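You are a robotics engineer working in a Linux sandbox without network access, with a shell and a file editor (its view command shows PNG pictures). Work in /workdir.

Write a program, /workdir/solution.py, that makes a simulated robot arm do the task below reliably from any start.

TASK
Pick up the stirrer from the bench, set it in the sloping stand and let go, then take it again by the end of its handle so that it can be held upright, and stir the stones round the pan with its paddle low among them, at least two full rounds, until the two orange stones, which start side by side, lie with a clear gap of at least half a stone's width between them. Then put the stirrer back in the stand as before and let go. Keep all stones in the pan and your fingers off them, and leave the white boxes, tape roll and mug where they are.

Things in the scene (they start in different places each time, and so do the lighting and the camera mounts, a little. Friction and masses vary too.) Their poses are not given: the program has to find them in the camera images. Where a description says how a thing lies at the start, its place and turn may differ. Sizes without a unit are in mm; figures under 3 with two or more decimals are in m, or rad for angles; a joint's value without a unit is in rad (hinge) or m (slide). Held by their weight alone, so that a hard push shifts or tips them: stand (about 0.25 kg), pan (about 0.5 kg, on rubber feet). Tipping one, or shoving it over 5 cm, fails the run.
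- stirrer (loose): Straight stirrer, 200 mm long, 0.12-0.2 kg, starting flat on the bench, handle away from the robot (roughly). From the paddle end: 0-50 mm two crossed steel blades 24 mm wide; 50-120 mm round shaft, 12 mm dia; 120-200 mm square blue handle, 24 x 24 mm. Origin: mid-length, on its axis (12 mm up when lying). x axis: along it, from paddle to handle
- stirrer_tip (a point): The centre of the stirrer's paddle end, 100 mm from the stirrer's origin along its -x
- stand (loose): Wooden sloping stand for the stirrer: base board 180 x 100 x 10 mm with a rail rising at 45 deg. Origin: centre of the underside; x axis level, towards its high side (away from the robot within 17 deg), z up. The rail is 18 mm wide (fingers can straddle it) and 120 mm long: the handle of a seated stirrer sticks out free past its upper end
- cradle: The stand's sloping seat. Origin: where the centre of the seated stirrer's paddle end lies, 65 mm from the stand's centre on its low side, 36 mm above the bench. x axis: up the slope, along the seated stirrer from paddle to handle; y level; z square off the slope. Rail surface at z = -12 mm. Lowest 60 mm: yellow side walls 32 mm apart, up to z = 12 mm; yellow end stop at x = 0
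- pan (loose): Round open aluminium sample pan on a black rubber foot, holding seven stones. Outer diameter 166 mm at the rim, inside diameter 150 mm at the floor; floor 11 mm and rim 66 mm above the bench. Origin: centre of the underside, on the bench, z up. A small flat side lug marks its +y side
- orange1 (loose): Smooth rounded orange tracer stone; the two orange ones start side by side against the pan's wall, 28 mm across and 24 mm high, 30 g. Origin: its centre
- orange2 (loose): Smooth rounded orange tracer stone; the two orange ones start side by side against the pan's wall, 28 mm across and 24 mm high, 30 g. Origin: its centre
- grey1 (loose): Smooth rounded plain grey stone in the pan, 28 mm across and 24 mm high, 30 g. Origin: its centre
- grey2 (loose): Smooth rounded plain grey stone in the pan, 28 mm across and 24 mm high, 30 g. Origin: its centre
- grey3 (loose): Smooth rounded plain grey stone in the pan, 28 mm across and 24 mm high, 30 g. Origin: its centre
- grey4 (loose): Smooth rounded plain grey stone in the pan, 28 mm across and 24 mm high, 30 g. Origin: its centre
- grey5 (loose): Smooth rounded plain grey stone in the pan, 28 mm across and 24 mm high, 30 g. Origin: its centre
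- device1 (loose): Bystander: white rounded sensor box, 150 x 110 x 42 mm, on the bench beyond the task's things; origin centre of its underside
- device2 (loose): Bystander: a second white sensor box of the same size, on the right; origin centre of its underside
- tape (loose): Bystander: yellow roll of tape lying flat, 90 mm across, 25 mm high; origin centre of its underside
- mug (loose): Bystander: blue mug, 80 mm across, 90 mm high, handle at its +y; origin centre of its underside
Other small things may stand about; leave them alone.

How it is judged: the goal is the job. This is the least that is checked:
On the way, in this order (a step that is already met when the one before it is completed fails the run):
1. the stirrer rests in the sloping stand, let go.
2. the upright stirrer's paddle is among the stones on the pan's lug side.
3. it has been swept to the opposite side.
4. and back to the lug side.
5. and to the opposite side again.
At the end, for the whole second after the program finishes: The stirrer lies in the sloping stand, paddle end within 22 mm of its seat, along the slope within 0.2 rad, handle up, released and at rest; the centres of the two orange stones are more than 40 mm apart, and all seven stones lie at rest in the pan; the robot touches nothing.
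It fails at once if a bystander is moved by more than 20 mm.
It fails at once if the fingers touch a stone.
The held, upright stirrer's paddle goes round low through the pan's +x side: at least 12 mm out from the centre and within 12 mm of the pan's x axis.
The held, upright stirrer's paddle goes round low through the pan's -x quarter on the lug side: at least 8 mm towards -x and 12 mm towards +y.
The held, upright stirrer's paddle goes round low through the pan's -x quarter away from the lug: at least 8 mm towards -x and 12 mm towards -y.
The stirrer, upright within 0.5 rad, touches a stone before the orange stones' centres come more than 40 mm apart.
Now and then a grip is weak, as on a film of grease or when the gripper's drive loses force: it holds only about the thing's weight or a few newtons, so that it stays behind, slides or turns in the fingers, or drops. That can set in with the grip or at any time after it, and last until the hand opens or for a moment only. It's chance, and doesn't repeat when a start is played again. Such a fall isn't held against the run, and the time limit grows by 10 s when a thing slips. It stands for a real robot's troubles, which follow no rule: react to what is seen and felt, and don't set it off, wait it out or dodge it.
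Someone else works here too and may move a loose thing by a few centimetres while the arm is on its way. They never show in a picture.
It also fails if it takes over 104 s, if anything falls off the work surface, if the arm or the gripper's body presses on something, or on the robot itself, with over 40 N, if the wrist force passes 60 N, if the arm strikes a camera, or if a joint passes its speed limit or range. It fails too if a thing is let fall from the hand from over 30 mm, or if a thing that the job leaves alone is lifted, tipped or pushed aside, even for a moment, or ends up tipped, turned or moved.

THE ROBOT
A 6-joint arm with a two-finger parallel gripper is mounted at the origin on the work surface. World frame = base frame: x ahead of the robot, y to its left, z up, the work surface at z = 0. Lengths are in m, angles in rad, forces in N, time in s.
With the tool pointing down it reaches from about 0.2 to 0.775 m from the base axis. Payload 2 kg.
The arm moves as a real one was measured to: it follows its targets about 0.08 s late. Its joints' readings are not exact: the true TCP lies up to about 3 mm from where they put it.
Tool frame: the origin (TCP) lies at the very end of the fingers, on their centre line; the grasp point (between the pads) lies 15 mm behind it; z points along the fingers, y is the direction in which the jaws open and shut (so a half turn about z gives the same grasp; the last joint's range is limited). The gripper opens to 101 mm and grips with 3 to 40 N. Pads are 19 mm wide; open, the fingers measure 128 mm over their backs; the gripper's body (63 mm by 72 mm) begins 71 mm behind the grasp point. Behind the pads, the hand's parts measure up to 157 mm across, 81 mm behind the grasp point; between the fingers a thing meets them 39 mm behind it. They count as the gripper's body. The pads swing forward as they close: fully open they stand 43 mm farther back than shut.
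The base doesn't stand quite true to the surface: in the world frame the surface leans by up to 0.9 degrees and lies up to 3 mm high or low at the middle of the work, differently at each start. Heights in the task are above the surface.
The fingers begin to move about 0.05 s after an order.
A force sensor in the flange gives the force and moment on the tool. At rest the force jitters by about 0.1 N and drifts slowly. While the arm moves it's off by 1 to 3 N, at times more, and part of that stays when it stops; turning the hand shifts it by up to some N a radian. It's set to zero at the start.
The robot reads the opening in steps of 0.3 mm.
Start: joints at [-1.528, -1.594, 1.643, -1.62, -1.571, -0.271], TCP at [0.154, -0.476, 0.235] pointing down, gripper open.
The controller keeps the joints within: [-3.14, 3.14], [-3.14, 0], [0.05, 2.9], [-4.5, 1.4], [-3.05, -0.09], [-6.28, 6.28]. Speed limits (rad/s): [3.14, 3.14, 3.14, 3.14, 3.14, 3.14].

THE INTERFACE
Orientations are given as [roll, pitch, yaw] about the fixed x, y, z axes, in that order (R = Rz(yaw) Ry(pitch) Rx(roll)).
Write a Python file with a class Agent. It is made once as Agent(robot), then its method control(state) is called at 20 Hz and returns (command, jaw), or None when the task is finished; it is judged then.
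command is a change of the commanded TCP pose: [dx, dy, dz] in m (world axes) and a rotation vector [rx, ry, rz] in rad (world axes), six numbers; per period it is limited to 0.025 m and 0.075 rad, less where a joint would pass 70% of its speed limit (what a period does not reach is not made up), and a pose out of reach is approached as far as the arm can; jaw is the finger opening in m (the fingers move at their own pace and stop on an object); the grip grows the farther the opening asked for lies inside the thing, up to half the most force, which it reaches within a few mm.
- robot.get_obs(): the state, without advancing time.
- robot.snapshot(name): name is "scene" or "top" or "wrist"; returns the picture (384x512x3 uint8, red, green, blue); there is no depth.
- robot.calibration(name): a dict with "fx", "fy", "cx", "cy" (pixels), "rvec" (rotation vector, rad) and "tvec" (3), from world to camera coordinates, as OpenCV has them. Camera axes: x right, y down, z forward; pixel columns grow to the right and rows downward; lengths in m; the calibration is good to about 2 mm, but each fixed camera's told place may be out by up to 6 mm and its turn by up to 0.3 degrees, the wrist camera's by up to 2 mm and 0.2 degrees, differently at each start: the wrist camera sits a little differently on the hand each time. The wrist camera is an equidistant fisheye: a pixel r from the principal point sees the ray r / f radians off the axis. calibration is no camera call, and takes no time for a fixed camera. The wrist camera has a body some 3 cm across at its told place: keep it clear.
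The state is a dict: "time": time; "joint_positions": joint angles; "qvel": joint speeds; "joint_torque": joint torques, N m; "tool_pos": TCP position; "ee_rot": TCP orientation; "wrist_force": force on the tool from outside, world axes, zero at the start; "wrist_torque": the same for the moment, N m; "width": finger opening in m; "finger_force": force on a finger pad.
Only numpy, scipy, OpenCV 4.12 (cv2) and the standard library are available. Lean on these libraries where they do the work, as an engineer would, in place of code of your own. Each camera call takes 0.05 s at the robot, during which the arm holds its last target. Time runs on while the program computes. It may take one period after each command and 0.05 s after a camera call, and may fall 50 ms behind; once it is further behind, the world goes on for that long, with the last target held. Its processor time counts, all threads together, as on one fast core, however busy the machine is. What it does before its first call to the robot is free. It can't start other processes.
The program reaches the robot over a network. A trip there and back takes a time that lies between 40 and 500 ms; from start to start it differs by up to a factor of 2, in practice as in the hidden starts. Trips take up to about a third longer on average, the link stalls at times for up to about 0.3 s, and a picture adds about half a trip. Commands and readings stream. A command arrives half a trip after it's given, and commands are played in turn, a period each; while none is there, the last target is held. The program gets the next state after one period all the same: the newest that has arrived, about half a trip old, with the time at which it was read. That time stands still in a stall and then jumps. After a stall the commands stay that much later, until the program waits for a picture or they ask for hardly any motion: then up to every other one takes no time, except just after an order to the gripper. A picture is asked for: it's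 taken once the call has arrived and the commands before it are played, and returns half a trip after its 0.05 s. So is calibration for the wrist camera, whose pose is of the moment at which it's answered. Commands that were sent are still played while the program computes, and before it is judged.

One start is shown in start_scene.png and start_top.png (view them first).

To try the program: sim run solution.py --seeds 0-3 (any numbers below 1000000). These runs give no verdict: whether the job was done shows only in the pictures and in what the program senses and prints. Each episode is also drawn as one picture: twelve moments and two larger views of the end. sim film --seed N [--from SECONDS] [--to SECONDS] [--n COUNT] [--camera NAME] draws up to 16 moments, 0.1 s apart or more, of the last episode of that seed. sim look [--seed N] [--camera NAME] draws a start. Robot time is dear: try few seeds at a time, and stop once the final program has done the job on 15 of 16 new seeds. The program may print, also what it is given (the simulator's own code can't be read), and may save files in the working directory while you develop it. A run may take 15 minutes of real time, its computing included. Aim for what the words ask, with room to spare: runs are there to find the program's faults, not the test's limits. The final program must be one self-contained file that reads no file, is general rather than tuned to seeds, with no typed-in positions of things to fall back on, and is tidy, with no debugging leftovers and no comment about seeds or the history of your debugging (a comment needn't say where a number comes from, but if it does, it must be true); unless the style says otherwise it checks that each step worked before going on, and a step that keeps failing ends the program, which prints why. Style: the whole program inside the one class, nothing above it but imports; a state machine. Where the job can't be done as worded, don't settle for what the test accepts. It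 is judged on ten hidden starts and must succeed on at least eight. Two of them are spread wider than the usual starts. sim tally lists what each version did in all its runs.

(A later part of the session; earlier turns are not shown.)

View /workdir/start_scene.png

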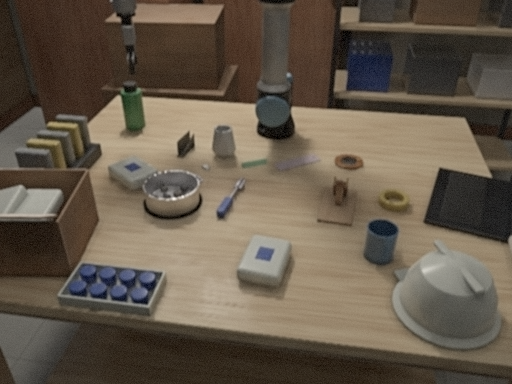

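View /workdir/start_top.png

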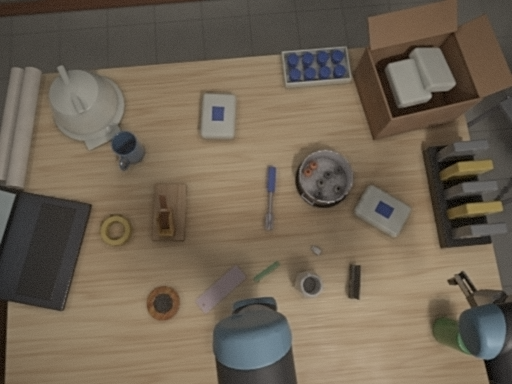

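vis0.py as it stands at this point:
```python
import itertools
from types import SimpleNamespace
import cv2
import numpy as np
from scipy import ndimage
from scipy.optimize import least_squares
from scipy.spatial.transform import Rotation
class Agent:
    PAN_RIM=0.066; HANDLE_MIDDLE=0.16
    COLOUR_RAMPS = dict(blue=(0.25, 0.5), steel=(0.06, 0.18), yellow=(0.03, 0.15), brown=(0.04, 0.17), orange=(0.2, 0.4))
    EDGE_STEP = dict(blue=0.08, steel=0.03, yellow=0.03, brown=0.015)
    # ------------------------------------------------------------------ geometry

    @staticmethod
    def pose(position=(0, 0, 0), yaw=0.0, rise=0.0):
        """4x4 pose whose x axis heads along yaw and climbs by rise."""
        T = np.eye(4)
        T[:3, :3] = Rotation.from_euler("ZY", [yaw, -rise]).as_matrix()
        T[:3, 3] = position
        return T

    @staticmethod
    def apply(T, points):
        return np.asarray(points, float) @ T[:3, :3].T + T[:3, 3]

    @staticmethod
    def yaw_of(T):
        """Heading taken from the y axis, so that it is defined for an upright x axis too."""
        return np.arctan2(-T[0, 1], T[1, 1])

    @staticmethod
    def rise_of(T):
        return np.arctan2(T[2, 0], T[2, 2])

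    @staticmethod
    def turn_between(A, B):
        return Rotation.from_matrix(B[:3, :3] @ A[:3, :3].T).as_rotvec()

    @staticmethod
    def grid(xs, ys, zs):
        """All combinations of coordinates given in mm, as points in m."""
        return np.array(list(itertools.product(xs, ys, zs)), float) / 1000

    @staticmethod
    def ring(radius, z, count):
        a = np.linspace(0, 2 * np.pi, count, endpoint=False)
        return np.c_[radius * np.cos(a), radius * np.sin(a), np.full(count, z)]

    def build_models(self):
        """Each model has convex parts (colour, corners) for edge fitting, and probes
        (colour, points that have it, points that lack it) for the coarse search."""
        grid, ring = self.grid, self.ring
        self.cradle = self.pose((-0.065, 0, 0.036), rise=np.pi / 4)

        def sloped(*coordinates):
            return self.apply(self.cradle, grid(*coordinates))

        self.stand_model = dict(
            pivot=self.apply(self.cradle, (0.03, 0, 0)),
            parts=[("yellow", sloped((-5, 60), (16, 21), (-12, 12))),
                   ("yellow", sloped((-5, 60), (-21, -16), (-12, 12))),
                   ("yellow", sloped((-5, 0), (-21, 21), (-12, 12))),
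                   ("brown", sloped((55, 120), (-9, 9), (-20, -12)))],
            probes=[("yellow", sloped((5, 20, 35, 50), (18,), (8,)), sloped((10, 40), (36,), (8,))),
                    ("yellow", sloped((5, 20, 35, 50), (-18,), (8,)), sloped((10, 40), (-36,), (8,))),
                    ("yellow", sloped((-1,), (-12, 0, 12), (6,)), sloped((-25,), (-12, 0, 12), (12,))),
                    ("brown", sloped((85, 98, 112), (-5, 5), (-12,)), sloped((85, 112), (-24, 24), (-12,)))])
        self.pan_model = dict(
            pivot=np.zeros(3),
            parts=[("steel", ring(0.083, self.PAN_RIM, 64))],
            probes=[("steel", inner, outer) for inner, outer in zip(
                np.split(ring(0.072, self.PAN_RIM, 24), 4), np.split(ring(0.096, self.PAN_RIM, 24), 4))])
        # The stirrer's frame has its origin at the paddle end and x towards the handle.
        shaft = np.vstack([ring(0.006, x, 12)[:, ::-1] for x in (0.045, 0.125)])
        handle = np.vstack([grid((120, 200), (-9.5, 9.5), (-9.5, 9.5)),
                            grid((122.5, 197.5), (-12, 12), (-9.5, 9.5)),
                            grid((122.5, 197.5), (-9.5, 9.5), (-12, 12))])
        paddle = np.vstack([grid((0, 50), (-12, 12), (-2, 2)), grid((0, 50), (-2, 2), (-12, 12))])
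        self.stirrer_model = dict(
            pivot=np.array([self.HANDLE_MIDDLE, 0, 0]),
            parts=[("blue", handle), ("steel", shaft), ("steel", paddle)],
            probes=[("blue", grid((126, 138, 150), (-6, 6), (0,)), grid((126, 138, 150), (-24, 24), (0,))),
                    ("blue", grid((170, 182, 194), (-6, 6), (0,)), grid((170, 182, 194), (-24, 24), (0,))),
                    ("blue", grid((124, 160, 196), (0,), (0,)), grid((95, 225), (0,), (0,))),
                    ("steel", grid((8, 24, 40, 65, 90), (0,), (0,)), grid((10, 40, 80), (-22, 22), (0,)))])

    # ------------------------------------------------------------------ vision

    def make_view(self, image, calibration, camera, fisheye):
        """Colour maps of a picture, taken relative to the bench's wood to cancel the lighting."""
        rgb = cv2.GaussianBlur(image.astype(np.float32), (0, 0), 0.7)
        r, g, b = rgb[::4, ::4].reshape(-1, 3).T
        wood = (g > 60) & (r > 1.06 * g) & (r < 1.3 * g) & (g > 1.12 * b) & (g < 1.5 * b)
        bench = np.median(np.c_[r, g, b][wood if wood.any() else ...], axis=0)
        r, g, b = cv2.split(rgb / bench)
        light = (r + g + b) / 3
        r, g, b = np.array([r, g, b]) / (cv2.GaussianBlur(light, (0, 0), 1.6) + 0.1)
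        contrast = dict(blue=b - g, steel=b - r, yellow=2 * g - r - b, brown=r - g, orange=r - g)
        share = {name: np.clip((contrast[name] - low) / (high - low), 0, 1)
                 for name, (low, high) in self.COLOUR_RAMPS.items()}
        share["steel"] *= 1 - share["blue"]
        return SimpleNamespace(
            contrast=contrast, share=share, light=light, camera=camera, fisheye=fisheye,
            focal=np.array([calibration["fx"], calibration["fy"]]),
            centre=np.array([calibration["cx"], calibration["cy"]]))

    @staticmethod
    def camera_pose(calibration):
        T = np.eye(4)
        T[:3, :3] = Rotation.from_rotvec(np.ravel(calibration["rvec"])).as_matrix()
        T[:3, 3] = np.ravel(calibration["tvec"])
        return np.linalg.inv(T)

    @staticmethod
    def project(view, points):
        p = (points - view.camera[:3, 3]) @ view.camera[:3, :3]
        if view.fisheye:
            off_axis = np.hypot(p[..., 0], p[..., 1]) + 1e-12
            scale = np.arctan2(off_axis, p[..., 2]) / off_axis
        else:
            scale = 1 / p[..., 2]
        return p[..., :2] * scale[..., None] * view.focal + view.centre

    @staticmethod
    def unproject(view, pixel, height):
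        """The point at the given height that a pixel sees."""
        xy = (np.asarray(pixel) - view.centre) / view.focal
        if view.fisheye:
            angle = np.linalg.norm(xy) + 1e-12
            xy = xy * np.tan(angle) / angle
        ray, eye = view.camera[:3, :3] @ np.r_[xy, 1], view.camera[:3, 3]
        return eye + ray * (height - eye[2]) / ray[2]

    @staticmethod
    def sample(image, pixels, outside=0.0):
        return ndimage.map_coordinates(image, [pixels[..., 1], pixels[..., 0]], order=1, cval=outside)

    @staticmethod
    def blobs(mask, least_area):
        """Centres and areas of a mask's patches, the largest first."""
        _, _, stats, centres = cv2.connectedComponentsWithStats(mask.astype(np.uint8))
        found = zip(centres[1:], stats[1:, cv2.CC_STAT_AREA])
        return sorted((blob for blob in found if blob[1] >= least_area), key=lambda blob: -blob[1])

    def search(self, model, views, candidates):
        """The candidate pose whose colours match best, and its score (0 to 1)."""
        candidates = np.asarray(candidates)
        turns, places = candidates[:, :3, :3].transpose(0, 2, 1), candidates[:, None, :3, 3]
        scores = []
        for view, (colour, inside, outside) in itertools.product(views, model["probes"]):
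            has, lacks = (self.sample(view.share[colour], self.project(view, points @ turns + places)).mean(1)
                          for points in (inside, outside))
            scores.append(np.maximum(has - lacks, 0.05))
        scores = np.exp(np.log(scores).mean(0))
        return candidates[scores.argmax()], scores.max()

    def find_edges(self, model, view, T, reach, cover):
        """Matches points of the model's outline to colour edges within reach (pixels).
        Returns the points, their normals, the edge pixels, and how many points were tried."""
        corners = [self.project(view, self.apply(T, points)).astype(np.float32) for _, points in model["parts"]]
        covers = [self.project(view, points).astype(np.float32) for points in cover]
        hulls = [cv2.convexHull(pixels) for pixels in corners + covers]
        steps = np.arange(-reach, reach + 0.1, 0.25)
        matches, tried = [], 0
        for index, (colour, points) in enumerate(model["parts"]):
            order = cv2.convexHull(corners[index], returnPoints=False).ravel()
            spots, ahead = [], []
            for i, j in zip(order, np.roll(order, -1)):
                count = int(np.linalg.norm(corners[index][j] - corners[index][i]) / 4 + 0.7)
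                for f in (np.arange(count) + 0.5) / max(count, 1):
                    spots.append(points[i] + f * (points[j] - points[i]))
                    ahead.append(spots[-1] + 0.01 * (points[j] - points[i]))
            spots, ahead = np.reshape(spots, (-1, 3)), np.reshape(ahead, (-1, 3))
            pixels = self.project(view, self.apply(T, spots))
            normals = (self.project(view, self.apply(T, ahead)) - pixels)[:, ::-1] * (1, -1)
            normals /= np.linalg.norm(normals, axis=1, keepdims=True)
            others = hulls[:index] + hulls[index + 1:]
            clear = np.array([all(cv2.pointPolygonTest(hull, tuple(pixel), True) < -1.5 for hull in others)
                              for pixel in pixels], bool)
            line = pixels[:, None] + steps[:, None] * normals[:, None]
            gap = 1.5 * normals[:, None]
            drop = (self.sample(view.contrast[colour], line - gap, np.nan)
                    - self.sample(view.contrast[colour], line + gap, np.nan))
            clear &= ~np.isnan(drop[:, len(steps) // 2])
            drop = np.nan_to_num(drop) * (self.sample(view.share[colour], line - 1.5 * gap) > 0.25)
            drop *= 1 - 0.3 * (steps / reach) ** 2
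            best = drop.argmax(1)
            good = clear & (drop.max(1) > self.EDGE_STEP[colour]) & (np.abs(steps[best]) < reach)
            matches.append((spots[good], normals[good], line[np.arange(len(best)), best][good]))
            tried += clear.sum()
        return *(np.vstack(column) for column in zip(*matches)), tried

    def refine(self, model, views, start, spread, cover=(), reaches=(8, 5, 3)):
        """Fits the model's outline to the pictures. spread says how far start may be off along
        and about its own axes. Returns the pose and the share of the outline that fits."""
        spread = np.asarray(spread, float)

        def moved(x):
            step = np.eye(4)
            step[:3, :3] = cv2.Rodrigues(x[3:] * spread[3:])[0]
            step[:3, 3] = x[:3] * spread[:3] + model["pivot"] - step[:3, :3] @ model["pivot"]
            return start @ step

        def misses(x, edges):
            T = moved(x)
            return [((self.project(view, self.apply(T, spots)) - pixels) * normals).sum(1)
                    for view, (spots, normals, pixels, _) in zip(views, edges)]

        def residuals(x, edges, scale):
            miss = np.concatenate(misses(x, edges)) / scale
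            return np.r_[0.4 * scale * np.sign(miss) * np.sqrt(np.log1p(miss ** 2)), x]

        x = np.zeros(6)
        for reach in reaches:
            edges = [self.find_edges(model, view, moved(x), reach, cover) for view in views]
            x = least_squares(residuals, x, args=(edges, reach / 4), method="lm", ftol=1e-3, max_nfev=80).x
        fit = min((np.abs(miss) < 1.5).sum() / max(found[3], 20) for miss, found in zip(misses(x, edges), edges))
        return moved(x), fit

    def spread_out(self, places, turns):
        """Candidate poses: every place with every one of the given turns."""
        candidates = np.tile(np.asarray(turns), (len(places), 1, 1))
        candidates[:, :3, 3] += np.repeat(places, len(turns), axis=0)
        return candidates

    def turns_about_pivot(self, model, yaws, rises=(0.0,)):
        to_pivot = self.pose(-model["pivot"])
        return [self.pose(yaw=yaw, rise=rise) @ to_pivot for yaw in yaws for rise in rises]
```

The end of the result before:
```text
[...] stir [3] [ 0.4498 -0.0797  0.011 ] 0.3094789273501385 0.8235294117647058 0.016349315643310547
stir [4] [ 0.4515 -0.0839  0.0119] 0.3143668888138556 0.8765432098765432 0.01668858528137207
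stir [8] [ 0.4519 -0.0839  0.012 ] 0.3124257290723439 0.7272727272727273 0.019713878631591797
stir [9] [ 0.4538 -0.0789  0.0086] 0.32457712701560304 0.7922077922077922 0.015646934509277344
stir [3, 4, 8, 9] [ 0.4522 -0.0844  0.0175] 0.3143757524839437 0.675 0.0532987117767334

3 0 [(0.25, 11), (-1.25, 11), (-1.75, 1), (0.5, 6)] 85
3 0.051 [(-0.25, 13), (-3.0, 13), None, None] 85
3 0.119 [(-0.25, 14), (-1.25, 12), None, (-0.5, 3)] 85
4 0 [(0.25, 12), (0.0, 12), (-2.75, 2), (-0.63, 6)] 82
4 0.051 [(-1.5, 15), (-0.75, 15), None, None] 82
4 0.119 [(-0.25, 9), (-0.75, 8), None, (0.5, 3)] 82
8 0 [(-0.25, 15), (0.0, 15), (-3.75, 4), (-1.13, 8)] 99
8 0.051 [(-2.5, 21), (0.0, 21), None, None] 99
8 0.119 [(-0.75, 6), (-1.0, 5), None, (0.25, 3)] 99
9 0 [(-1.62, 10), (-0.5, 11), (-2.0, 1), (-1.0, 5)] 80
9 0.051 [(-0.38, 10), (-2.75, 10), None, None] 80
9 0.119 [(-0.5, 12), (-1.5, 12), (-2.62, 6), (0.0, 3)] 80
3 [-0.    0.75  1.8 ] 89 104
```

```bash
cd /workdir; python3 - <<'E'
s=open('vision.part').read()
s=s.replace('''        """Heading taken from the y axis, so that it is defined for an upright x axis too."""
        return np.arctan2(-T[0, 1], T[1, 1])''','''        """Heading, taken from the y axis and wrapped so that the last joint stays in range."""
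        return (np.arctan2(-T[0, 1], T[1, 1]) + 2.2) % (2 * np.pi) - 2.2''')
s=s.replace('''        return np.arctan2(T[2, 0], T[2, 2])''','''        return (np.arctan2(T[2, 0], T[2, 2]) + np.pi / 2) % (2 * np.pi) - np.pi / 2''')
s=s.replace('ring(0.006, x, 12)','ring(0.005, x, 12)')
s=s.replace('T, reach, cover):','T, reach):').replace('for points in cover]','for points in view.cover]').replace('spread, cover=(), reaches','spread, reaches').replace('reach, cover) for','reach) for')
s=s.replace('fisheye=fisheye,\n','fisheye=fisheye, cover=[],\n')
s=s.replace('''grid((10, 40, 80), (-22, 22), (0,)))])
''','''grid((10, 40, 80), (-22, 22), (0,)))])
        # Against the pan the steel parts don't show.
        self.handle_model = dict(self.stirrer_model, parts=self.stirrer_model["parts"][:1],
                                 probes=self.stirrer_model["probes"][:3])
''')
head='''import itertools
from types import SimpleNamespace

import cv2
import numpy as np
from scipy import ndimage
from scipy.optimize import least_squares
from scipy.spatial.transform import Rotation


class Agent:
    """Stirs the stones in the pan, regrasping the stirrer in its sloping stand.

    A state machine: each state_* method is a generator that yields one command per control
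    period and returns the next state. The hand always works with its jaws level and its camera
    on the paddle's side, so that the held stirrer and its goal show in the same picture.
    """

    # Sizes (m); places on the stirrer are measured from its paddle end.
    HANDLE_MIDDLE = 0.160
    PAN_FLOOR, PAN_RIM, STONE_TOP = 0.011, 0.066, 0.035

    SIDE_GRIP, END_GRIP = 0.135, 0.178
    JAW_OPEN, JAW_SHUT = 0.052, 0.008
    STIR_RADIUS, STIR_CLEARANCE, STIR_SPEED = 0.050, 0.006, 0.07
    ROUNDS = 3
    PARTED = 0.052

    COLOUR_RAMPS = dict(blue=(0.25, 0.5), steel=(0.06, 0.18), yellow=(0.03, 0.15),
                        brown=(0.04, 0.17), orange=(0.2, 0.4))
    EDGE_STEP = dict(blue=0.08, steel=0.03, yellow=0.03, brown=0.015)

    class Failure(Exception):
        """The job can't go on."""

    class Dropped(Exception):
        """The stirrer has left the fingers."""

    def __init__(self, robot):
        cv2.setNumThreads(1)
        self.robot = robot
        self.build_models()
        self.obs = self.target = self.mount = self.lens = None
        self.jaw = self.JAW_OPEN
        self.stand = self.pan = self.stirrer = None
        self.held = None  # the stirrer's pose in the tool frame while it is gripped
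        self.swept = 0.0
        self.stirred = False
        self.machine = self.run()

    def control(self, state):
        self.obs = state
        return next(self.machine, None)

    def run(self):
        self.target = self.tool()
        state = self.state_survey
        try:
            while state:
                self.report(state.__name__[6:])
                try:
                    state = yield from state()
                except self.Dropped:
                    state = None
        except self.Failure as failure:
            self.report(f"giving up: {failure}")

    def report(self, text):
        print(f"{self.obs['time']:6.1f} s  {text}")

'''
motion='''
    def fixed_view(self, name):
        calibration = self.robot.calibration(name)
        return self.make_view(self.robot.snapshot(name), calibration, self.camera_pose(calibration), False)

    def wrist_view(self):
        image = self.robot.snapshot("wrist")
        self.obs = self.robot.get_obs()
        return self.make_view(image, self.lens, self.tool() @ self.mount, True)

    # ------------------------------------------------------------------ motion

    def tool(self):
        T = self.pose(self.obs["tool_pos"])
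        T[:3, :3] = Rotation.from_euler("xyz", self.obs["ee_rot"]).as_matrix()
        return T

    @staticmethod
    def reachable(T):
        """Whether the elbow keeps some bend at a tool pose (UR5e link lengths)."""
        wrist = T[:3, 3] - 0.333 * T[:3, 2]
        base = np.arctan2(wrist[1], wrist[0]) - np.arcsin(min(0.1333 / np.hypot(*wrist[:2]), 1))
        side = np.array([-np.sin(base), np.cos(base), 0])
        link = np.cross(T[:3, 2], side)
        span = wrist - 0.0997 * link / np.linalg.norm(link) - 0.1333 * side - (0, 0, 0.1625)
        return np.linalg.norm(span) < 0.79

    def grip(self, place, angle, depth):
        """Tool pose in the stirrer's frame: the fingers meet the axis at place, at angle to it,
        and their ends reach depth past it."""
        return self.pose((place, 0, 0), rise=np.pi / 2 + angle) @ self.pose((0, 0, depth))

    def step_to(self, T):
        command = np.r_[T[:3, 3] - self.target[:3, 3], self.turn_between(self.target, T)]
        self.target = T
        yield command, self.jaw
        if self.held is not None and self.obs["width"] < 0.016:
            raise self.Dropped

    def wait(self, periods):
        for _ in range(periods):
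            yield from self.step_to(self.target)

    def settle(self):
        """Waits until the arm has come to rest at its target."""
        for _ in range(30):
            yield from self.wait(1)
            if (np.linalg.norm(self.tool()[:3, 3] - self.target[:3, 3]) < 0.001
                    and np.abs(self.obs["qvel"]).max() < 0.06):
                return
        self.report("the arm stopped short of its target")
        self.target = self.tool()

    def follow(self, path, duration, force_limit=np.inf):
        """Runs along path(0..1) with a soft start and stop; False if a force stopped it."""
        rest = np.array(self.obs["wrist_force"])
        count = max(int(np.ceil(duration * 20)), 4)
        pace = np.sin(np.pi * (np.arange(count) + 0.5) / count)
        for share in np.cumsum(pace) / pace.sum():
            yield from self.step_to(path(share))
            if np.linalg.norm(self.obs["wrist_force"] - rest) > force_limit:
                return False
        return True

    def move(self, goal, speed=0.25, force_limit=np.inf, about=(0, 0, 0), settle=True):
        """Moves the tool to goal, with the point about (tool frame) going straight."""
        start, end = (np.r_[self.apply(T, about), self.yaw_of(T), self.rise_of(T)] for T in (self.target, goal))
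        length = max(np.linalg.norm(goal[:3, 3] - self.target[:3, 3]), np.linalg.norm((end - start)[:3]))
        turn, tilt = np.abs(end - start)[3:]

        def path(share):
            now = start + share * (end - start)
            return self.pose(now[:3], *now[3:]) @ self.pose(np.negative(about))

        duration = max(length / speed, np.hypot(turn / 0.85, tilt / 0.5), 2.2 * np.sqrt(length + 0.3 * tilt))
        free = yield from self.follow(path, duration, force_limit)
        if free and settle:
            yield from self.settle()
        return free

    def carry(self, goal, **how):
        """Moves the held stirrer to goal, its paddle end going straight."""
        return (yield from self.move(goal @ np.linalg.inv(self.held), about=self.held[:3, 3], **how))

    def set_jaw(self, opening):
        self.jaw = opening
        since = self.obs["time"]
        while self.obs["time"] < since + 0.7:
            yield from self.wait(1)
'''
exp='''
    def lv(self,T): return self.pose(T[:3,3],self.yaw_of(T),self.rise_of(T))
    def pr(self,n,T,q=0): print('   ',n,np.round(T[:3,3]*1000,1),round(np.degrees(self.yaw_of(T)),1),round(np.degrees(self.rise_of(T)),1),round(q,2),'F',np.round(self.obs['wrist_force'],1),round(self.obs['width'],4),round(self.obs['finger_force'],1))
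    def inhand(self,model=None):
        v=self.wrist_view()
        T,q=self.refine(model or self.stirrer_model,[v],self.tool()@self.held,[.003,.002,.002,.005,.08,.005])
        self.pr('held',np.linalg.inv(self.tool())@T,q)
        if model is None: self.held=np.linalg.inv(self.tool())@T
        v.cover=[self.apply(T,p) for _,p in self.stirrer_model['parts']]
        return v
    def trk(self,m,T,v,yaws):
        c=self.spread_out(self.apply(T,m['pivot'])+self.grid(range(-60,61,4),range(-60,61,4),[0]),self.turns_about_pivot(m,self.yaw_of(T)+np.array(yaws)))
        T,s=self.search(m,[v],c)
        T,q=self.refine(m,[v],T,[.01,.01,.004,.002,.002,.1 if len(yaws)>1 else 1e-4]); self.pr('trk %.2f'%s,T,q); return T
    def seat(self):
        up=lambda z,y=0:self.pose((0,y,z))
        S=lambda:self.stand@self.cradle@self.pose((.006,0,.0015))
        yield from self.carry(up(.09,-.06*np.sign(self.stand[1,3]))@S())
        self.stand=self.trk(self.stand_model,self.stand,self.inhand(),[-.1,0,.1])
        yield from self.carry(up(.05)@S())
        self.stand=self.trk(self.stand_model,self.stand,self.inhand(),[-.1,0,.1])
        yield from self.carry(up(.042)@S())
        print((yield from self.carry(S(),speed=.04,force_limit=8)))
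        self.stand=self.trk(self.stand_model,self.stand,self.inhand(),[-.1,0,.1])
        self.stirrer=self.tool()@self.held; self.held=None
        yield from self.set_jaw(self.JAW_OPEN)
        self.wrist_view()
        yield from self.move(self.target@self.pose((0,0,-.05)))
        v=self.wrist_view()
        yield from self.move(self.stirrer@self.pose((0,.05,.05))@self.grip(.17,.8,0))
        self.stirrer,q=self.refine(self.stirrer_model,[v,self.wrist_view()],self.stirrer,[.01,.005,.005,.2,.05,.05],reaches=(12,8,5,3))
        T=np.linalg.inv(self.stand@self.cradle)@self.stirrer
        self.pr('seated',T,q); print(T)
    def state_survey(self):
        up=lambda z,y=0:self.pose((0,y,z))
        self.lens=self.robot.calibration('wrist'); self.mount=np.linalg.inv(self.tool())@self.camera_pose(self.lens)
        A=self; top=self.fixed_view('top'); self.fixed_view('scene')
        pl=[A.unproject(top,p[::-1]*2,0.057) for p in np.argwhere(cv2.dilate(top.share['yellow'],np.ones((9,9)))[::2,::2]>.5)]
        pl=np.array([p for p in pl if .25<np.hypot(*p[:2])<.8])
        self.stand,sc=A.search(A.stand_model,[top],A.spread_out(pl,A.turns_about_pivot(A.stand_model,np.linspace(-.45,.45,7)))); self.pr('stand',self.stand,sc)
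        self.pan,sc=A.search(A.pan_model,[top],A.spread_out(A.grid(range(250,800,8),range(-600,600,8),[0]),[np.eye(4)])); self.pr('pan',self.pan,sc)
        pl=np.array([A.unproject(top,c,0.012) for c,a in A.blobs(top.share['blue']>.5,30)])
        R,sc=A.search(A.stirrer_model,[top],A.spread_out(pl,A.turns_about_pivot(A.stirrer_model,np.arange(-3.14,3.14,.06)))); self.pr('stir',R,sc)
        G=self.grip(self.SIDE_GRIP,1.3,.007)
        yield from self.move(self.pose((.1,.06,.02))@self.target,settle=False)
        yield from self.move(up(.13,-.09)@R@G); v1=self.wrist_view()
        yield from self.move(up(.06)@R@G); v2=self.wrist_view()
        R,q=self.refine(self.stirrer_model,[v1,v2],R,[.02,.02,.006,.005,.01,.2],reaches=(20,12,8,5,3)); self.pr('stir',R,q)
        yield from self.move(up(.035)@R@G,settle=False)
        yield from self.move(R@G,speed=.05,force_limit=8); self.wrist_view()
        yield from self.set_jaw(self.JAW_SHUT)
        self.held=np.linalg.inv(G); self.pr('exp',self.held); self.inhand()
        yield from self.move(up(.12)@self.target); self.inhand()
        yield from self.seat()
        R=self.lv(self.stirrer); x=self.stirrer[:3,0]; R=self.pose(R[:3,3],np.arctan2(x[1],x[0]),np.arcsin(x[2]))
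        al=next(a for a in np.arange(.5,1.2,.03) if self.reachable(up(.02)@R@self.grip(self.END_GRIP,a,.015))); print('alpha',al)
        G=self.grip(self.END_GRIP,al,.015)
        yield from self.move(R@self.pose((0,0,.04))@G); self.wrist_view()
        yield from self.move(R@G,speed=.06,force_limit=8); self.wrist_view()
        yield from self.set_jaw(self.JAW_SHUT)
        self.held=np.linalg.inv(G); self.pr('exp',self.held); self.inhand()
        yield from self.carry(self.pose(R[:3,3]+(0,0,.05),self.yaw_of(R),1.0)); self.inhand()
        yield from self.carry(self.pose(R[:3,3]+(0,0,.10),self.yaw_of(R),np.pi/2)); self.inhand()
        yaw=np.arctan2(self.pan[1,3],self.pan[0,3])
        U=lambda p:self.pose(self.pan[:3,3]+p,yaw,np.pi/2)
        yield from self.carry(U((0,-.11*np.sign(self.pan[1,3]),.10)))
        v=self.inhand(); self.pan=self.trk(self.pan_model,self.pan,v,[0])
        g=self.grid(range(-70,71),range(-70,71),[33]); L=np.log(self.sample(v.light,self.project(v,g+self.pan[:3,3])).reshape(141,141)+.05)
        D=ndimage.gaussian_filter(L,6)-ndimage.gaussian_filter(L,2.5)
        k=((D==ndimage.maximum_filter(D,21))&(D>.15)).ravel()&(np.hypot(*g.T[:2])<.066); st=g[k,:2]; print(st,D.ravel()[k])
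        c=g[np.hypot(*g.T[:2])<.045,:2]; d=np.linalg.norm(c[:,None]-st,axis=2).min(1); e=c[d.argmax()]; print(e,d.max())
        yield from self.carry(U((*e,.08))); self.pan=self.trk(self.pan_model,self.pan,self.inhand(self.handle_model),[0])
        print((yield from self.carry(U((*e,.017)),speed=.05,force_limit=6)))
        a=np.arctan2(e[1],e[0]); r=np.hypot(*e)
        for i in range(9):
            self.pan=self.trk(self.pan_model,self.pan,self.inhand(self.handle_model),[0])
            def path(s):
                rr=r+(self.STIR_RADIUS-r)*s; aa=a+s*2*np.pi/3
                return U((rr*np.cos(aa),rr*np.sin(aa),.017))@np.linalg.inv(self.held)
            if not (yield from self.follow(path,1.5,12)): print('jam'); break
            yield from self.settle()
            a+=2*np.pi/3; r=self.STIR_RADIUS
        yield from self.move(up(.1)@self.target); self.inhand(self.handle_model)
        yield from self.carry(U((0,-.11*np.sign(self.pan[1,3]),.12))); self.inhand()
        yield from self.seat()
        self.fixed_view('top'); self.fixed_view('scene')
'''
open('base.py','w').write(head+s+motion)
open('exp.py','w').write(head+s+motion+exp)
E
cat > harness.part <<'E'


import pickle as _pk, time as _tm
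_Base = Agent
class Agent(_Base):
    def __init__(s, robot):
        s._log=[]; s._pics=[]; s._name='data/run_%d.pkl'%(_tm.time_ns()//1000%10**10); s._state=''
        super().__init__(robot); print(s._name)
    def report(s,t):
        s._state=t; super().report(t)
    def make_view(s,image,cal,cam,fish):
        s._pics.append(dict(im=image,cal=cal,cam=cam,fish=fish,t=s.obs['time'],tool=s.tool(),held=s.held,stand=s.stand,pan=s.pan,stirrer=s.stirrer,state=s._state))
        return super().make_view(image,cal,cam,fish)
    def control(s,st):
        try: r=super().control(st)
        except Exception:
            import traceback; print(traceback.format_exc()); r=None
        if r is not None and hasattr(s,'inject'): r=s.inject(st,r)
        s._log.append(dict(st,target=s.target,jaw=s.jaw,state=s._state))
        if r is None or len(s._log)%400==0 and 0: _pk.dump((s._log,s._pics),open(s._name,'wb'))
        return r
E
cat exp.py harness.part > dev.py; sim run dev.py --seeds 1
```

```text
seed 1: ran (21.93 s, 0.28 s of it while the program computed)
  peaks (forces smoothed over 0.04 s; joint_speed as a share of its limit): {'wrist_N': 21.84, 'joint_speed': 0.62}
  printed:
    data/run_7431738627.pkl
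       0.0 s  survey
        stand [ 4.542e+02  2.315e+02 -2.000e-01] 17.2 0.0 0.85 F [0. 0. 0.] 0.1008 0.0
        pan [ 530. -168.    0.] 0.0 0.0 0.99 F [0. 0. 0.] 0.1008 0.0
        stir [436.9   2.5  12. ] -18.3 0.0 0.95 F [0. 0. 0.] 0.1008 0.0
        stir [443.3  -7.2  11.9] -19.7 -0.1 0.67 F [-5.3  3.1  1.3] 0.052 0.0
        exp [130.1   0.   29.1] 0.0 195.5 0 F [-5.   3.2  3.8] 0.0233 18.6
        held [132.5  -1.7  21.9] 0.1 193.0 0.68 F [-5.2  3.   3.9] 0.0233 18.6
        held [127.8  -0.7  34.9] 0.3 197.6 0.58 F [-5.7  3.2 -1.3] 0.0233 18.3
        held [126.1   0.3  36.5] 0.5 198.2 0.74 F [-6.3  0.4 -4.4] 0.0233 18.3
        trk 0.34 [460.6 223.9  -0.6] 14.0 -0.0 0.81 F [-6.3  0.4 -4.4] 0.0233 18.3
        held [126.2  -0.3  35.8] 0.4 198.0 0.76 F [-6.6  0.6 -4. ] 0.0233 18.2
        trk 0.12 [459.  222.1   1.6] 14.9 0.0 0.77 F [-6.6  0.6 -4. ] 0.0233 18.2
    True
        held [129.4  -0.3  24.6] 0.4 194.1 0.65 F [-6.3  1.  -2.9] 0.0233 18.3
        trk 0.22 [457.9 221.9   4.3] 15.1 -0.0 0.53 F [-6.3  1.  -2.9] 0.0233 18.3
        seated [0.7 0.5 4. ] -0.1 -4.2 0.61 F [-5.8  1.1  0.3] 0.052 0.0
    [[ 9.97335904e-01  1.40777521e-03  7.29322542e-02  7.48969766e-04]
     [-2.74055203e-03  9.99831023e-01  1.81773294e-02  5.07387293e-04]
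     [-7.28943407e-02 -1.83287779e-02  9.97171235e-01  3.96826727e-03]
     [ 0.00000000e+00  0.00000000e+00  0.00000000e+00  1.00000000e+00]]
    alpha 0.5
        exp [ 85.3   0.  141.2] 0.0 241.4 0 F [-4.5  0.8  1.6] 0.0239 6.9
        held [ 79.9  -1.6 145. ] 0.0 243.4 0.75 F [-4.5  0.8  1.5] 0.0239 6.9
seed 1 drawn, picture: /workdir/pics/film_2_1.png
1 run
```

```bash
cd /workdir; cat > show.py <<'E'
import sys,pickle,glob,os,cv2,numpy as np
np.set_printoptions(precision=3,suppress=True,linewidth=200)
def load(k): return pickle.load(open(max(glob.glob('data/run_*%s*.pkl'%k),key=os.path.getmtime),'rb'))
if __name__=='__main__':
    log,pics=load(sys.argv[2]); t0,t1=map(float,sys.argv[3:5]); st=int(sys.argv[5]) if len(sys.argv)>5 else 1
    if sys.argv[1]=='log':
        for s in [s for s in log if t0<=s['time']<=t1][::st]: print('%.2f'%s['time'],(s['tool_pos']*1000).round(1),s['wrist_force'].round(1),s['wrist_torque'].round(2),round(s['width']*1000,1),round(s['finger_force'],1),s['jaw'],s['state'][:14])
    else:
        ims=[]
        for i,p in enumerate(pics):
            if t0<=p['t']<=t1:
                im=p['im'][...,::-1].copy(); cv2.putText(im,'%d %.1f %s'%(i,p['t'],p['state'][:20]),(5,378),0,.6,(0,255,255),2); ims.append(im)
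        ims=ims[::st][:20]; nc=3 if len(ims)<=9 else 4
        while len(ims)%nc: ims.append(ims[0]*0)
        cv2.imwrite('m.png',np.vstack([np.hstack(ims[i:i+nc]) for i in range(0,len(ims),nc)]))
E
python3 show.py pic '' 2 30; python3 show.py log '' 6.5 11 2;python3 show.py log '' 14 22 2
```

View /workdir/m.png

```text
6.52 [569.  -51.6  12.1] [-1.2 10.1  8.8] [ 1.65 -0.89 -0.47] 52.0 0.4 0.008 survey
6.80 [568.5 -51.5   5.3] [-5.6  6.6  0.1] [ 0.75 -0.46 -0.3 ] 52.0 0.0 0.008 survey
6.90 [568.7 -51.9   5.4] [-5.3  3.2  0.9] [-0.17 -0.45  0.01] 44.9 0.0 0.008 survey
7.00 [568.7 -52.    5.4] [-5.1  3.4  1. ] [-0.14 -0.42 -0.  ] 32.1 0.0 0.008 survey
7.10 [568.9 -52.    5.6] [-4.9  3.3  4.8] [-0.05 -0.25  0.08] 23.3 18.8 0.008 survey
7.20 [568.8 -52.    5.6] [-5.2  3.   3.9] [-0.07 -0.31  0.05] 23.3 18.6 0.008 survey
7.30 [568.8 -52.    5.6] [-5.2  3.2  3.6] [-0.07 -0.3   0.06] 23.3 18.6 0.008 survey
7.40 [568.8 -52.    5.6] [-5.   3.2  3.8] [-0.05 -0.29  0.06] 23.3 18.6 0.008 survey
7.68 [568.8 -52.    5.6] [-5.1  3.1  4. ] [-0.07 -0.3   0.06] 23.3 18.6 0.008 survey
7.78 [568.5 -51.9   6.8] [-5.6  2.6 -1.6] [-0.25 -0.72  0.03] 23.3 18.2 0.008 survey
7.88 [568.3 -51.9  13.9] [-5.4  3.1 -2.6] [-0.26 -0.68 -0.  ] 23.3 18.2 0.008 survey
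7.98 [568.4 -51.9  29. ] [-5.7  3.1 -1. ] [-0.27 -0.72  0.01] 23.3 18.2 0.008 survey
8.08 [568.6 -51.9  49.8] [-5.9  3.2 -1.3] [-0.26 -0.69  0.01] 23.3 18.2 0.008 survey
8.18 [568.7 -52.   72.9] [-5.4  3.  -1.6] [-0.24 -0.68  0.02] 23.3 18.2 0.008 survey
8.28 [568.8 -52.   94.9] [-6.2  3.6  0.1] [-0.23 -0.63  0.01] 23.3 18.2 0.008 survey
8.38 [568.9 -52.1 112.4] [-5.6  3.4  0.5] [-0.22 -0.65  0.01] 23.3 18.2 0.008 survey
8.48 [568.9 -52.1 122.7] [-5.   3.4 -0.3] [-0.2  -0.62  0.01] 23.3 18.2 0.008 survey
8.77 [568.6 -52.  125.3] [-5.3  3.  -1.1] [-0.23 -0.67  0.02] 23.3 18.3 0.008 survey
8.87 [568.6 -51.8 125.3] [-5.7  3.  -1. ] [-0.27 -0.68  0.01] 23.3 18.3 0.008 survey
8.97 [568.5 -50.1 125.9] [-5.4  2.1 -1.8] [-0.35 -0.71  0.03] 23.3 18.2 0.008 survey
9.07 [568.  -44.9 128.2] [-5.   1.9 -1.5] [-0.31 -0.66  0.05] 23.3 18.2 0.008 survey
9.17 [567.1 -35.5 132.2] [-5.4  2.1 -1.7] [-0.27 -0.61  0.03] 23.3 18.2 0.008 survey
9.27 [565.4 -22.4 137.7] [-5.4  2.6 -2.2] [-0.22 -0.54  0.03] 23.3 18.2 0.008 survey
9.37 [562.8  -6.1 144.6] [-5.5  1.3 -1.6] [-0.15 -0.42  0.01] 23.3 18.2 0.008 survey
9.47 [559.1  12.9 152.6] [-6.   2.8 -2.2] [-0.08 -0.29 -0.  ] 23.3 18.2 0.008 survey
9.57 [554.2  33.9 161.3] [-5.5  2.8 -1.1] [-0.01 -0.12  0.  ] 23.3 18.2 0.008 survey
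9.67 [547.8  56.  170.3] [-5.4  1.6 -2.3] [0.03 0.05 0.  ] 23.3 18.2 0.008 survey
9.77 [540.3  78.3 179.3] [-6.3  2.  -1. ] [0.04 0.25 0.03] 23.3 18.2 0.008 survey
9.87 [531.9 100.  188. ] [-5.6  1.8 -2. ] [0.03 0.4  0.  ] 23.3 18.2 0.008 survey
9.97 [523.  120.1 196. ] [-7.2  1.8 -4. ] [0.01 0.58 0.02] 23.3 18.2 0.008 survey
10.07 [514.1 138.1 203.1] [-5.7  1.4 -3.2] [-0.04  0.7   0.03] 23.3 18.2 0.008 survey
10.17 [505.8 153.4 209.2] [-6.8  1.8 -2.2] [-0.1   0.82  0.02] 23.3 18.2 0.008 survey
10.27 [498.6 165.7 213.9] [-5.8  0.2 -2.7] [-0.15  0.94  0.04] 23.3 18.2 0.008 survey
10.37 [493.1 174.8 217.5] [-6.3  0.6 -3.3] [-0.21  1.    0.05] 23.3 18.2 0.008 survey
10.47 [489.4 180.4 219.7] [-6.3  0.9 -3.9] [-0.24  1.05  0.04] 23.3 18.3 0.008 survey
10.57 [487.9 182.8 220.6] [-6.7  0.8 -4.5] [-0.27  1.06  0.02] 23.3 18.3 0.008 survey
10.91 [487.8 183.1 220.7] [-5.8  0.4 -4.3] [-0.3   1.01  0.02] 23.3 18.3 0.008 survey
14.03 [492.  231.7 132.1] [-6.   1.3 -1.9] [-0.2   0.82 -0.02] 52.0 0.0 0.052 survey
14.13 [492.  231.7 132.1] [-6.3  1.2 -1.9] [-0.21  0.81  0.01] 52.0 0.0 0.052 survey
14.23 [492.  231.7 132.1] [-6.   1.1 -1.8] [-0.22  0.81 -0.01] 52.0 0.0 0.052 survey
14.52 [492.  231.8 132.1] [-6.2  1.1 -1.8] [-0.2   0.82  0.  ] 52.0 0.0 0.052 survey
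14.62 [491.3 231.5 133.1] [-5.9  1.4 -2.9] [-0.21  0.8   0.01] 52.0 0.0 0.052 survey
14.72 [487.9 230.6 139.6] [-6.   0.8 -2.7] [-0.21  0.79  0.01] 52.0 0.0 0.052 survey
14.82 [482.1 229.  151.9] [-6.2  0.7 -2.6] [-0.2   0.8  -0.01] 52.0 0.0 0.052 survey
14.92 [475.9 227.3 165.2] [-6.7  1.3 -1.7] [-0.2   0.8   0.01] 52.0 0.0 0.052 survey
15.02 [471.7 226.2 174.3] [-6.7 -0.1 -1.3] [-0.21  0.79  0.  ] 52.0 0.0 0.052 survey
15.12 [470.4 225.9 176.8] [-6.9  0.5 -2. ] [-0.21  0.82  0.01] 52.0 0.0 0.052 survey
15.40 [470.1 225.8 176.6] [-6.2  0.8 -2.4] [-0.21  0.8   0.01] 52.0 0.0 0.052 survey
15.50 [470.  226.1 176.6] [-6.3  0.2 -2.9] [-0.23  0.85  0.  ] 52.0 0.0 0.052 survey
15.60 [470.  227.9 177.5] [-7.2  0.  -2.6] [-0.23  0.82 -0.01] 52.0 0.0 0.052 survey
15.70 [470.2 231.5 179.3] [-7.3 -0.5 -2.7] [-0.23  0.77 -0.01] 52.0 0.0 0.052 survey
15.80 [470.2 236.5 181.7] [-6.5  0.3 -2.6] [-0.2   0.67  0.01] 52.0 0.0 0.052 survey
15.90 [470.4 242.8 184.8] [-6.4  0.6 -2.6] [-0.15  0.54 -0.03] 52.0 0.0 0.052 survey
16.00 [470.6 249.8 188.2] [-5.7 -0.5 -0.5] [-0.09  0.41  0.  ] 52.0 0.0 0.052 survey
16.10 [470.8 257.  191.6] [-6.6  0.1 -1. ] [-0.06  0.27 -0.01] 52.0 0.0 0.052 survey
16.20 [470.9 263.6 194.8] [-6.4  1.2 -0.1] [-0.    0.14 -0.01] 52.0 0.0 0.052 survey
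16.30 [471.1 269.2 197.4] [-5.3  1.8 -0. ] [ 0.03  0.02 -0.02] 52.0 0.0 0.052 survey
16.40 [471.1 273.3 199.3] [-5.2  1.2  0.1] [ 0.06 -0.05 -0.01] 52.0 0.0 0.052 survey
16.50 [471.2 275.6 200.4] [-5.2  1.1 -0.1] [ 0.08 -0.12 -0.  ] 52.0 0.0 0.052 survey
16.60 [471.1 276.2 200.7] [-5.5  1.1  0.1] [ 0.05 -0.08 -0.02] 52.0 0.0 0.052 survey
16.94 [470.9 276.2 200.8] [-5.7  1.   0.4] [ 0.03 -0.09 -0.02] 52.0 0.0 0.052 survey
17.04 [471.1 275.8 200.6] [-6.2  1.   0.5] [ 0.07 -0.01 -0.03] 52.0 0.0 0.052 survey
17.14 [472.2 273.4 199.3] [-6.3  1.9  0.5] [ 0.07 -0.03 -0.04] 52.0 0.0 0.052 survey
17.24 [474.7 268.3 196.6] [-5.7  1.2 -0. ] [ 0.08 -0.12 -0.02] 52.0 0.0 0.052 survey
17.34 [478.2 261.2 192.7] [-5.5  0.9 -1. ] [ 0.09 -0.24 -0.03] 52.0 0.0 0.052 survey
17.44 [482.2 253.2 188.2] [-5.2  1.7  1. ] [ 0.1  -0.35 -0.03] 52.0 0.0 0.052 survey
17.54 [486.1 245.2 183.7] [-4.6  2.6  1.2] [ 0.12 -0.47 -0.02] 52.0 0.0 0.052 survey
17.64 [489.4 238.4 179.9] [-4.8  1.6  0.6] [ 0.1  -0.59 -0.02] 52.0 0.0 0.052 survey
17.74 [491.7 233.6 177.2] [-4.2  2.8  0.9] [ 0.12 -0.65 -0.01] 52.0 0.0 0.052 survey
17.84 [492.7 231.6 176.1] [-3.9  2.2  1.4] [ 0.13 -0.64 -0.02] 52.0 0.0 0.052 survey
18.12 [492.7 231.4 176.2] [-4.4  1.9  1.4] [ 0.17 -0.59 -0.01] 52.0 0.0 0.052 survey
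18.23 [493.1 231.5 175.7] [-5.   1.4  2. ] [ 0.16 -0.53 -0.02] 52.0 0.0 0.052 survey
18.32 [495.4 232.2 173.1] [-4.7  1.5  2. ] [ 0.15 -0.52 -0.04] 52.0 0.0 0.052 survey
18.43 [499.4 233.2 168.3] [-5.   1.5  1.7] [ 0.15 -0.54 -0.05] 52.0 0.0 0.052 survey
18.52 [504.4 234.5 162.2] [-5.   1.7  2.2] [ 0.17 -0.59 -0.03] 52.0 0.0 0.052 survey
18.62 [509.8 235.9 155.6] [-4.7  1.   1. ] [ 0.17 -0.62 -0.01] 52.0 0.0 0.052 survey
18.73 [514.4 237.1 150.2] [-4.2  0.6  1.2] [ 0.17 -0.62 -0.01] 52.0 0.0 0.052 survey
18.82 [517.1 237.9 146.7] [-4.   1.4  1.4] [ 0.16 -0.64 -0.02] 52.0 0.0 0.052 survey
19.11 [518.  238.1 145.9] [-4.7  0.7  1.6] [ 0.17 -0.59 -0.02] 52.0 0.0 0.008 survey
19.21 [518.  238.1 145.9] [-4.5  0.9  1.3] [ 0.15 -0.58 -0.01] 50.8 0.0 0.008 survey
19.31 [518.  238.1 145.9] [-4.2  0.7  1.5] [ 0.16 -0.57 -0.01] 38.6 0.0 0.008 survey
19.41 [518.  238.1 145.9] [-4.5  1.   1.5] [ 0.19 -0.56 -0.02] 25.8 0.0 0.008 survey
19.51 [518.1 238.1 146. ] [-3.6  1.   2.5] [ 0.22 -0.71 -0.  ] 23.6 19.6 0.008 survey
19.61 [518.1 238.1 146. ] [-5.2  3.9  1.7] [ 1.02 -0.4  -0.42] 23.6 18.5 0.008 survey
19.71 [518.  238.1 145.9] [-4.6  0.7  1.6] [ 0.1  -0.62  0.01] 23.9 7.2 0.008 survey
19.99 [518.  238.1 145.9] [-4.5  0.6  1.6] [ 0.08 -0.62  0.02] 23.9 6.9 0.008 survey
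20.09 [517.9 238.1 146. ] [-4.5  0.9  0.6] [ 0.11 -0.64  0.02] 23.9 6.8 0.008 survey
20.19 [517.  237.8 148. ] [-4.4  1.7  0.2] [ 0.11 -0.69  0.01] 23.9 6.8 0.008 survey
20.29 [514.8 237.3 154.5] [-3.6  1.9 -0.9] [ 0.11 -0.76  0.02] 23.9 6.2 0.008 survey
20.39 [510.9 236.5 165.3] [-3.6  0.8  0. ] [ 0.08 -0.67 -0.  ] 23.9 6.2 0.008 survey
20.49 [505.8 235.5 178.8] [-4.1  1.1 -0.2] [ 0.03 -0.5  -0.  ] 18.2 0.0 0.008 survey
```

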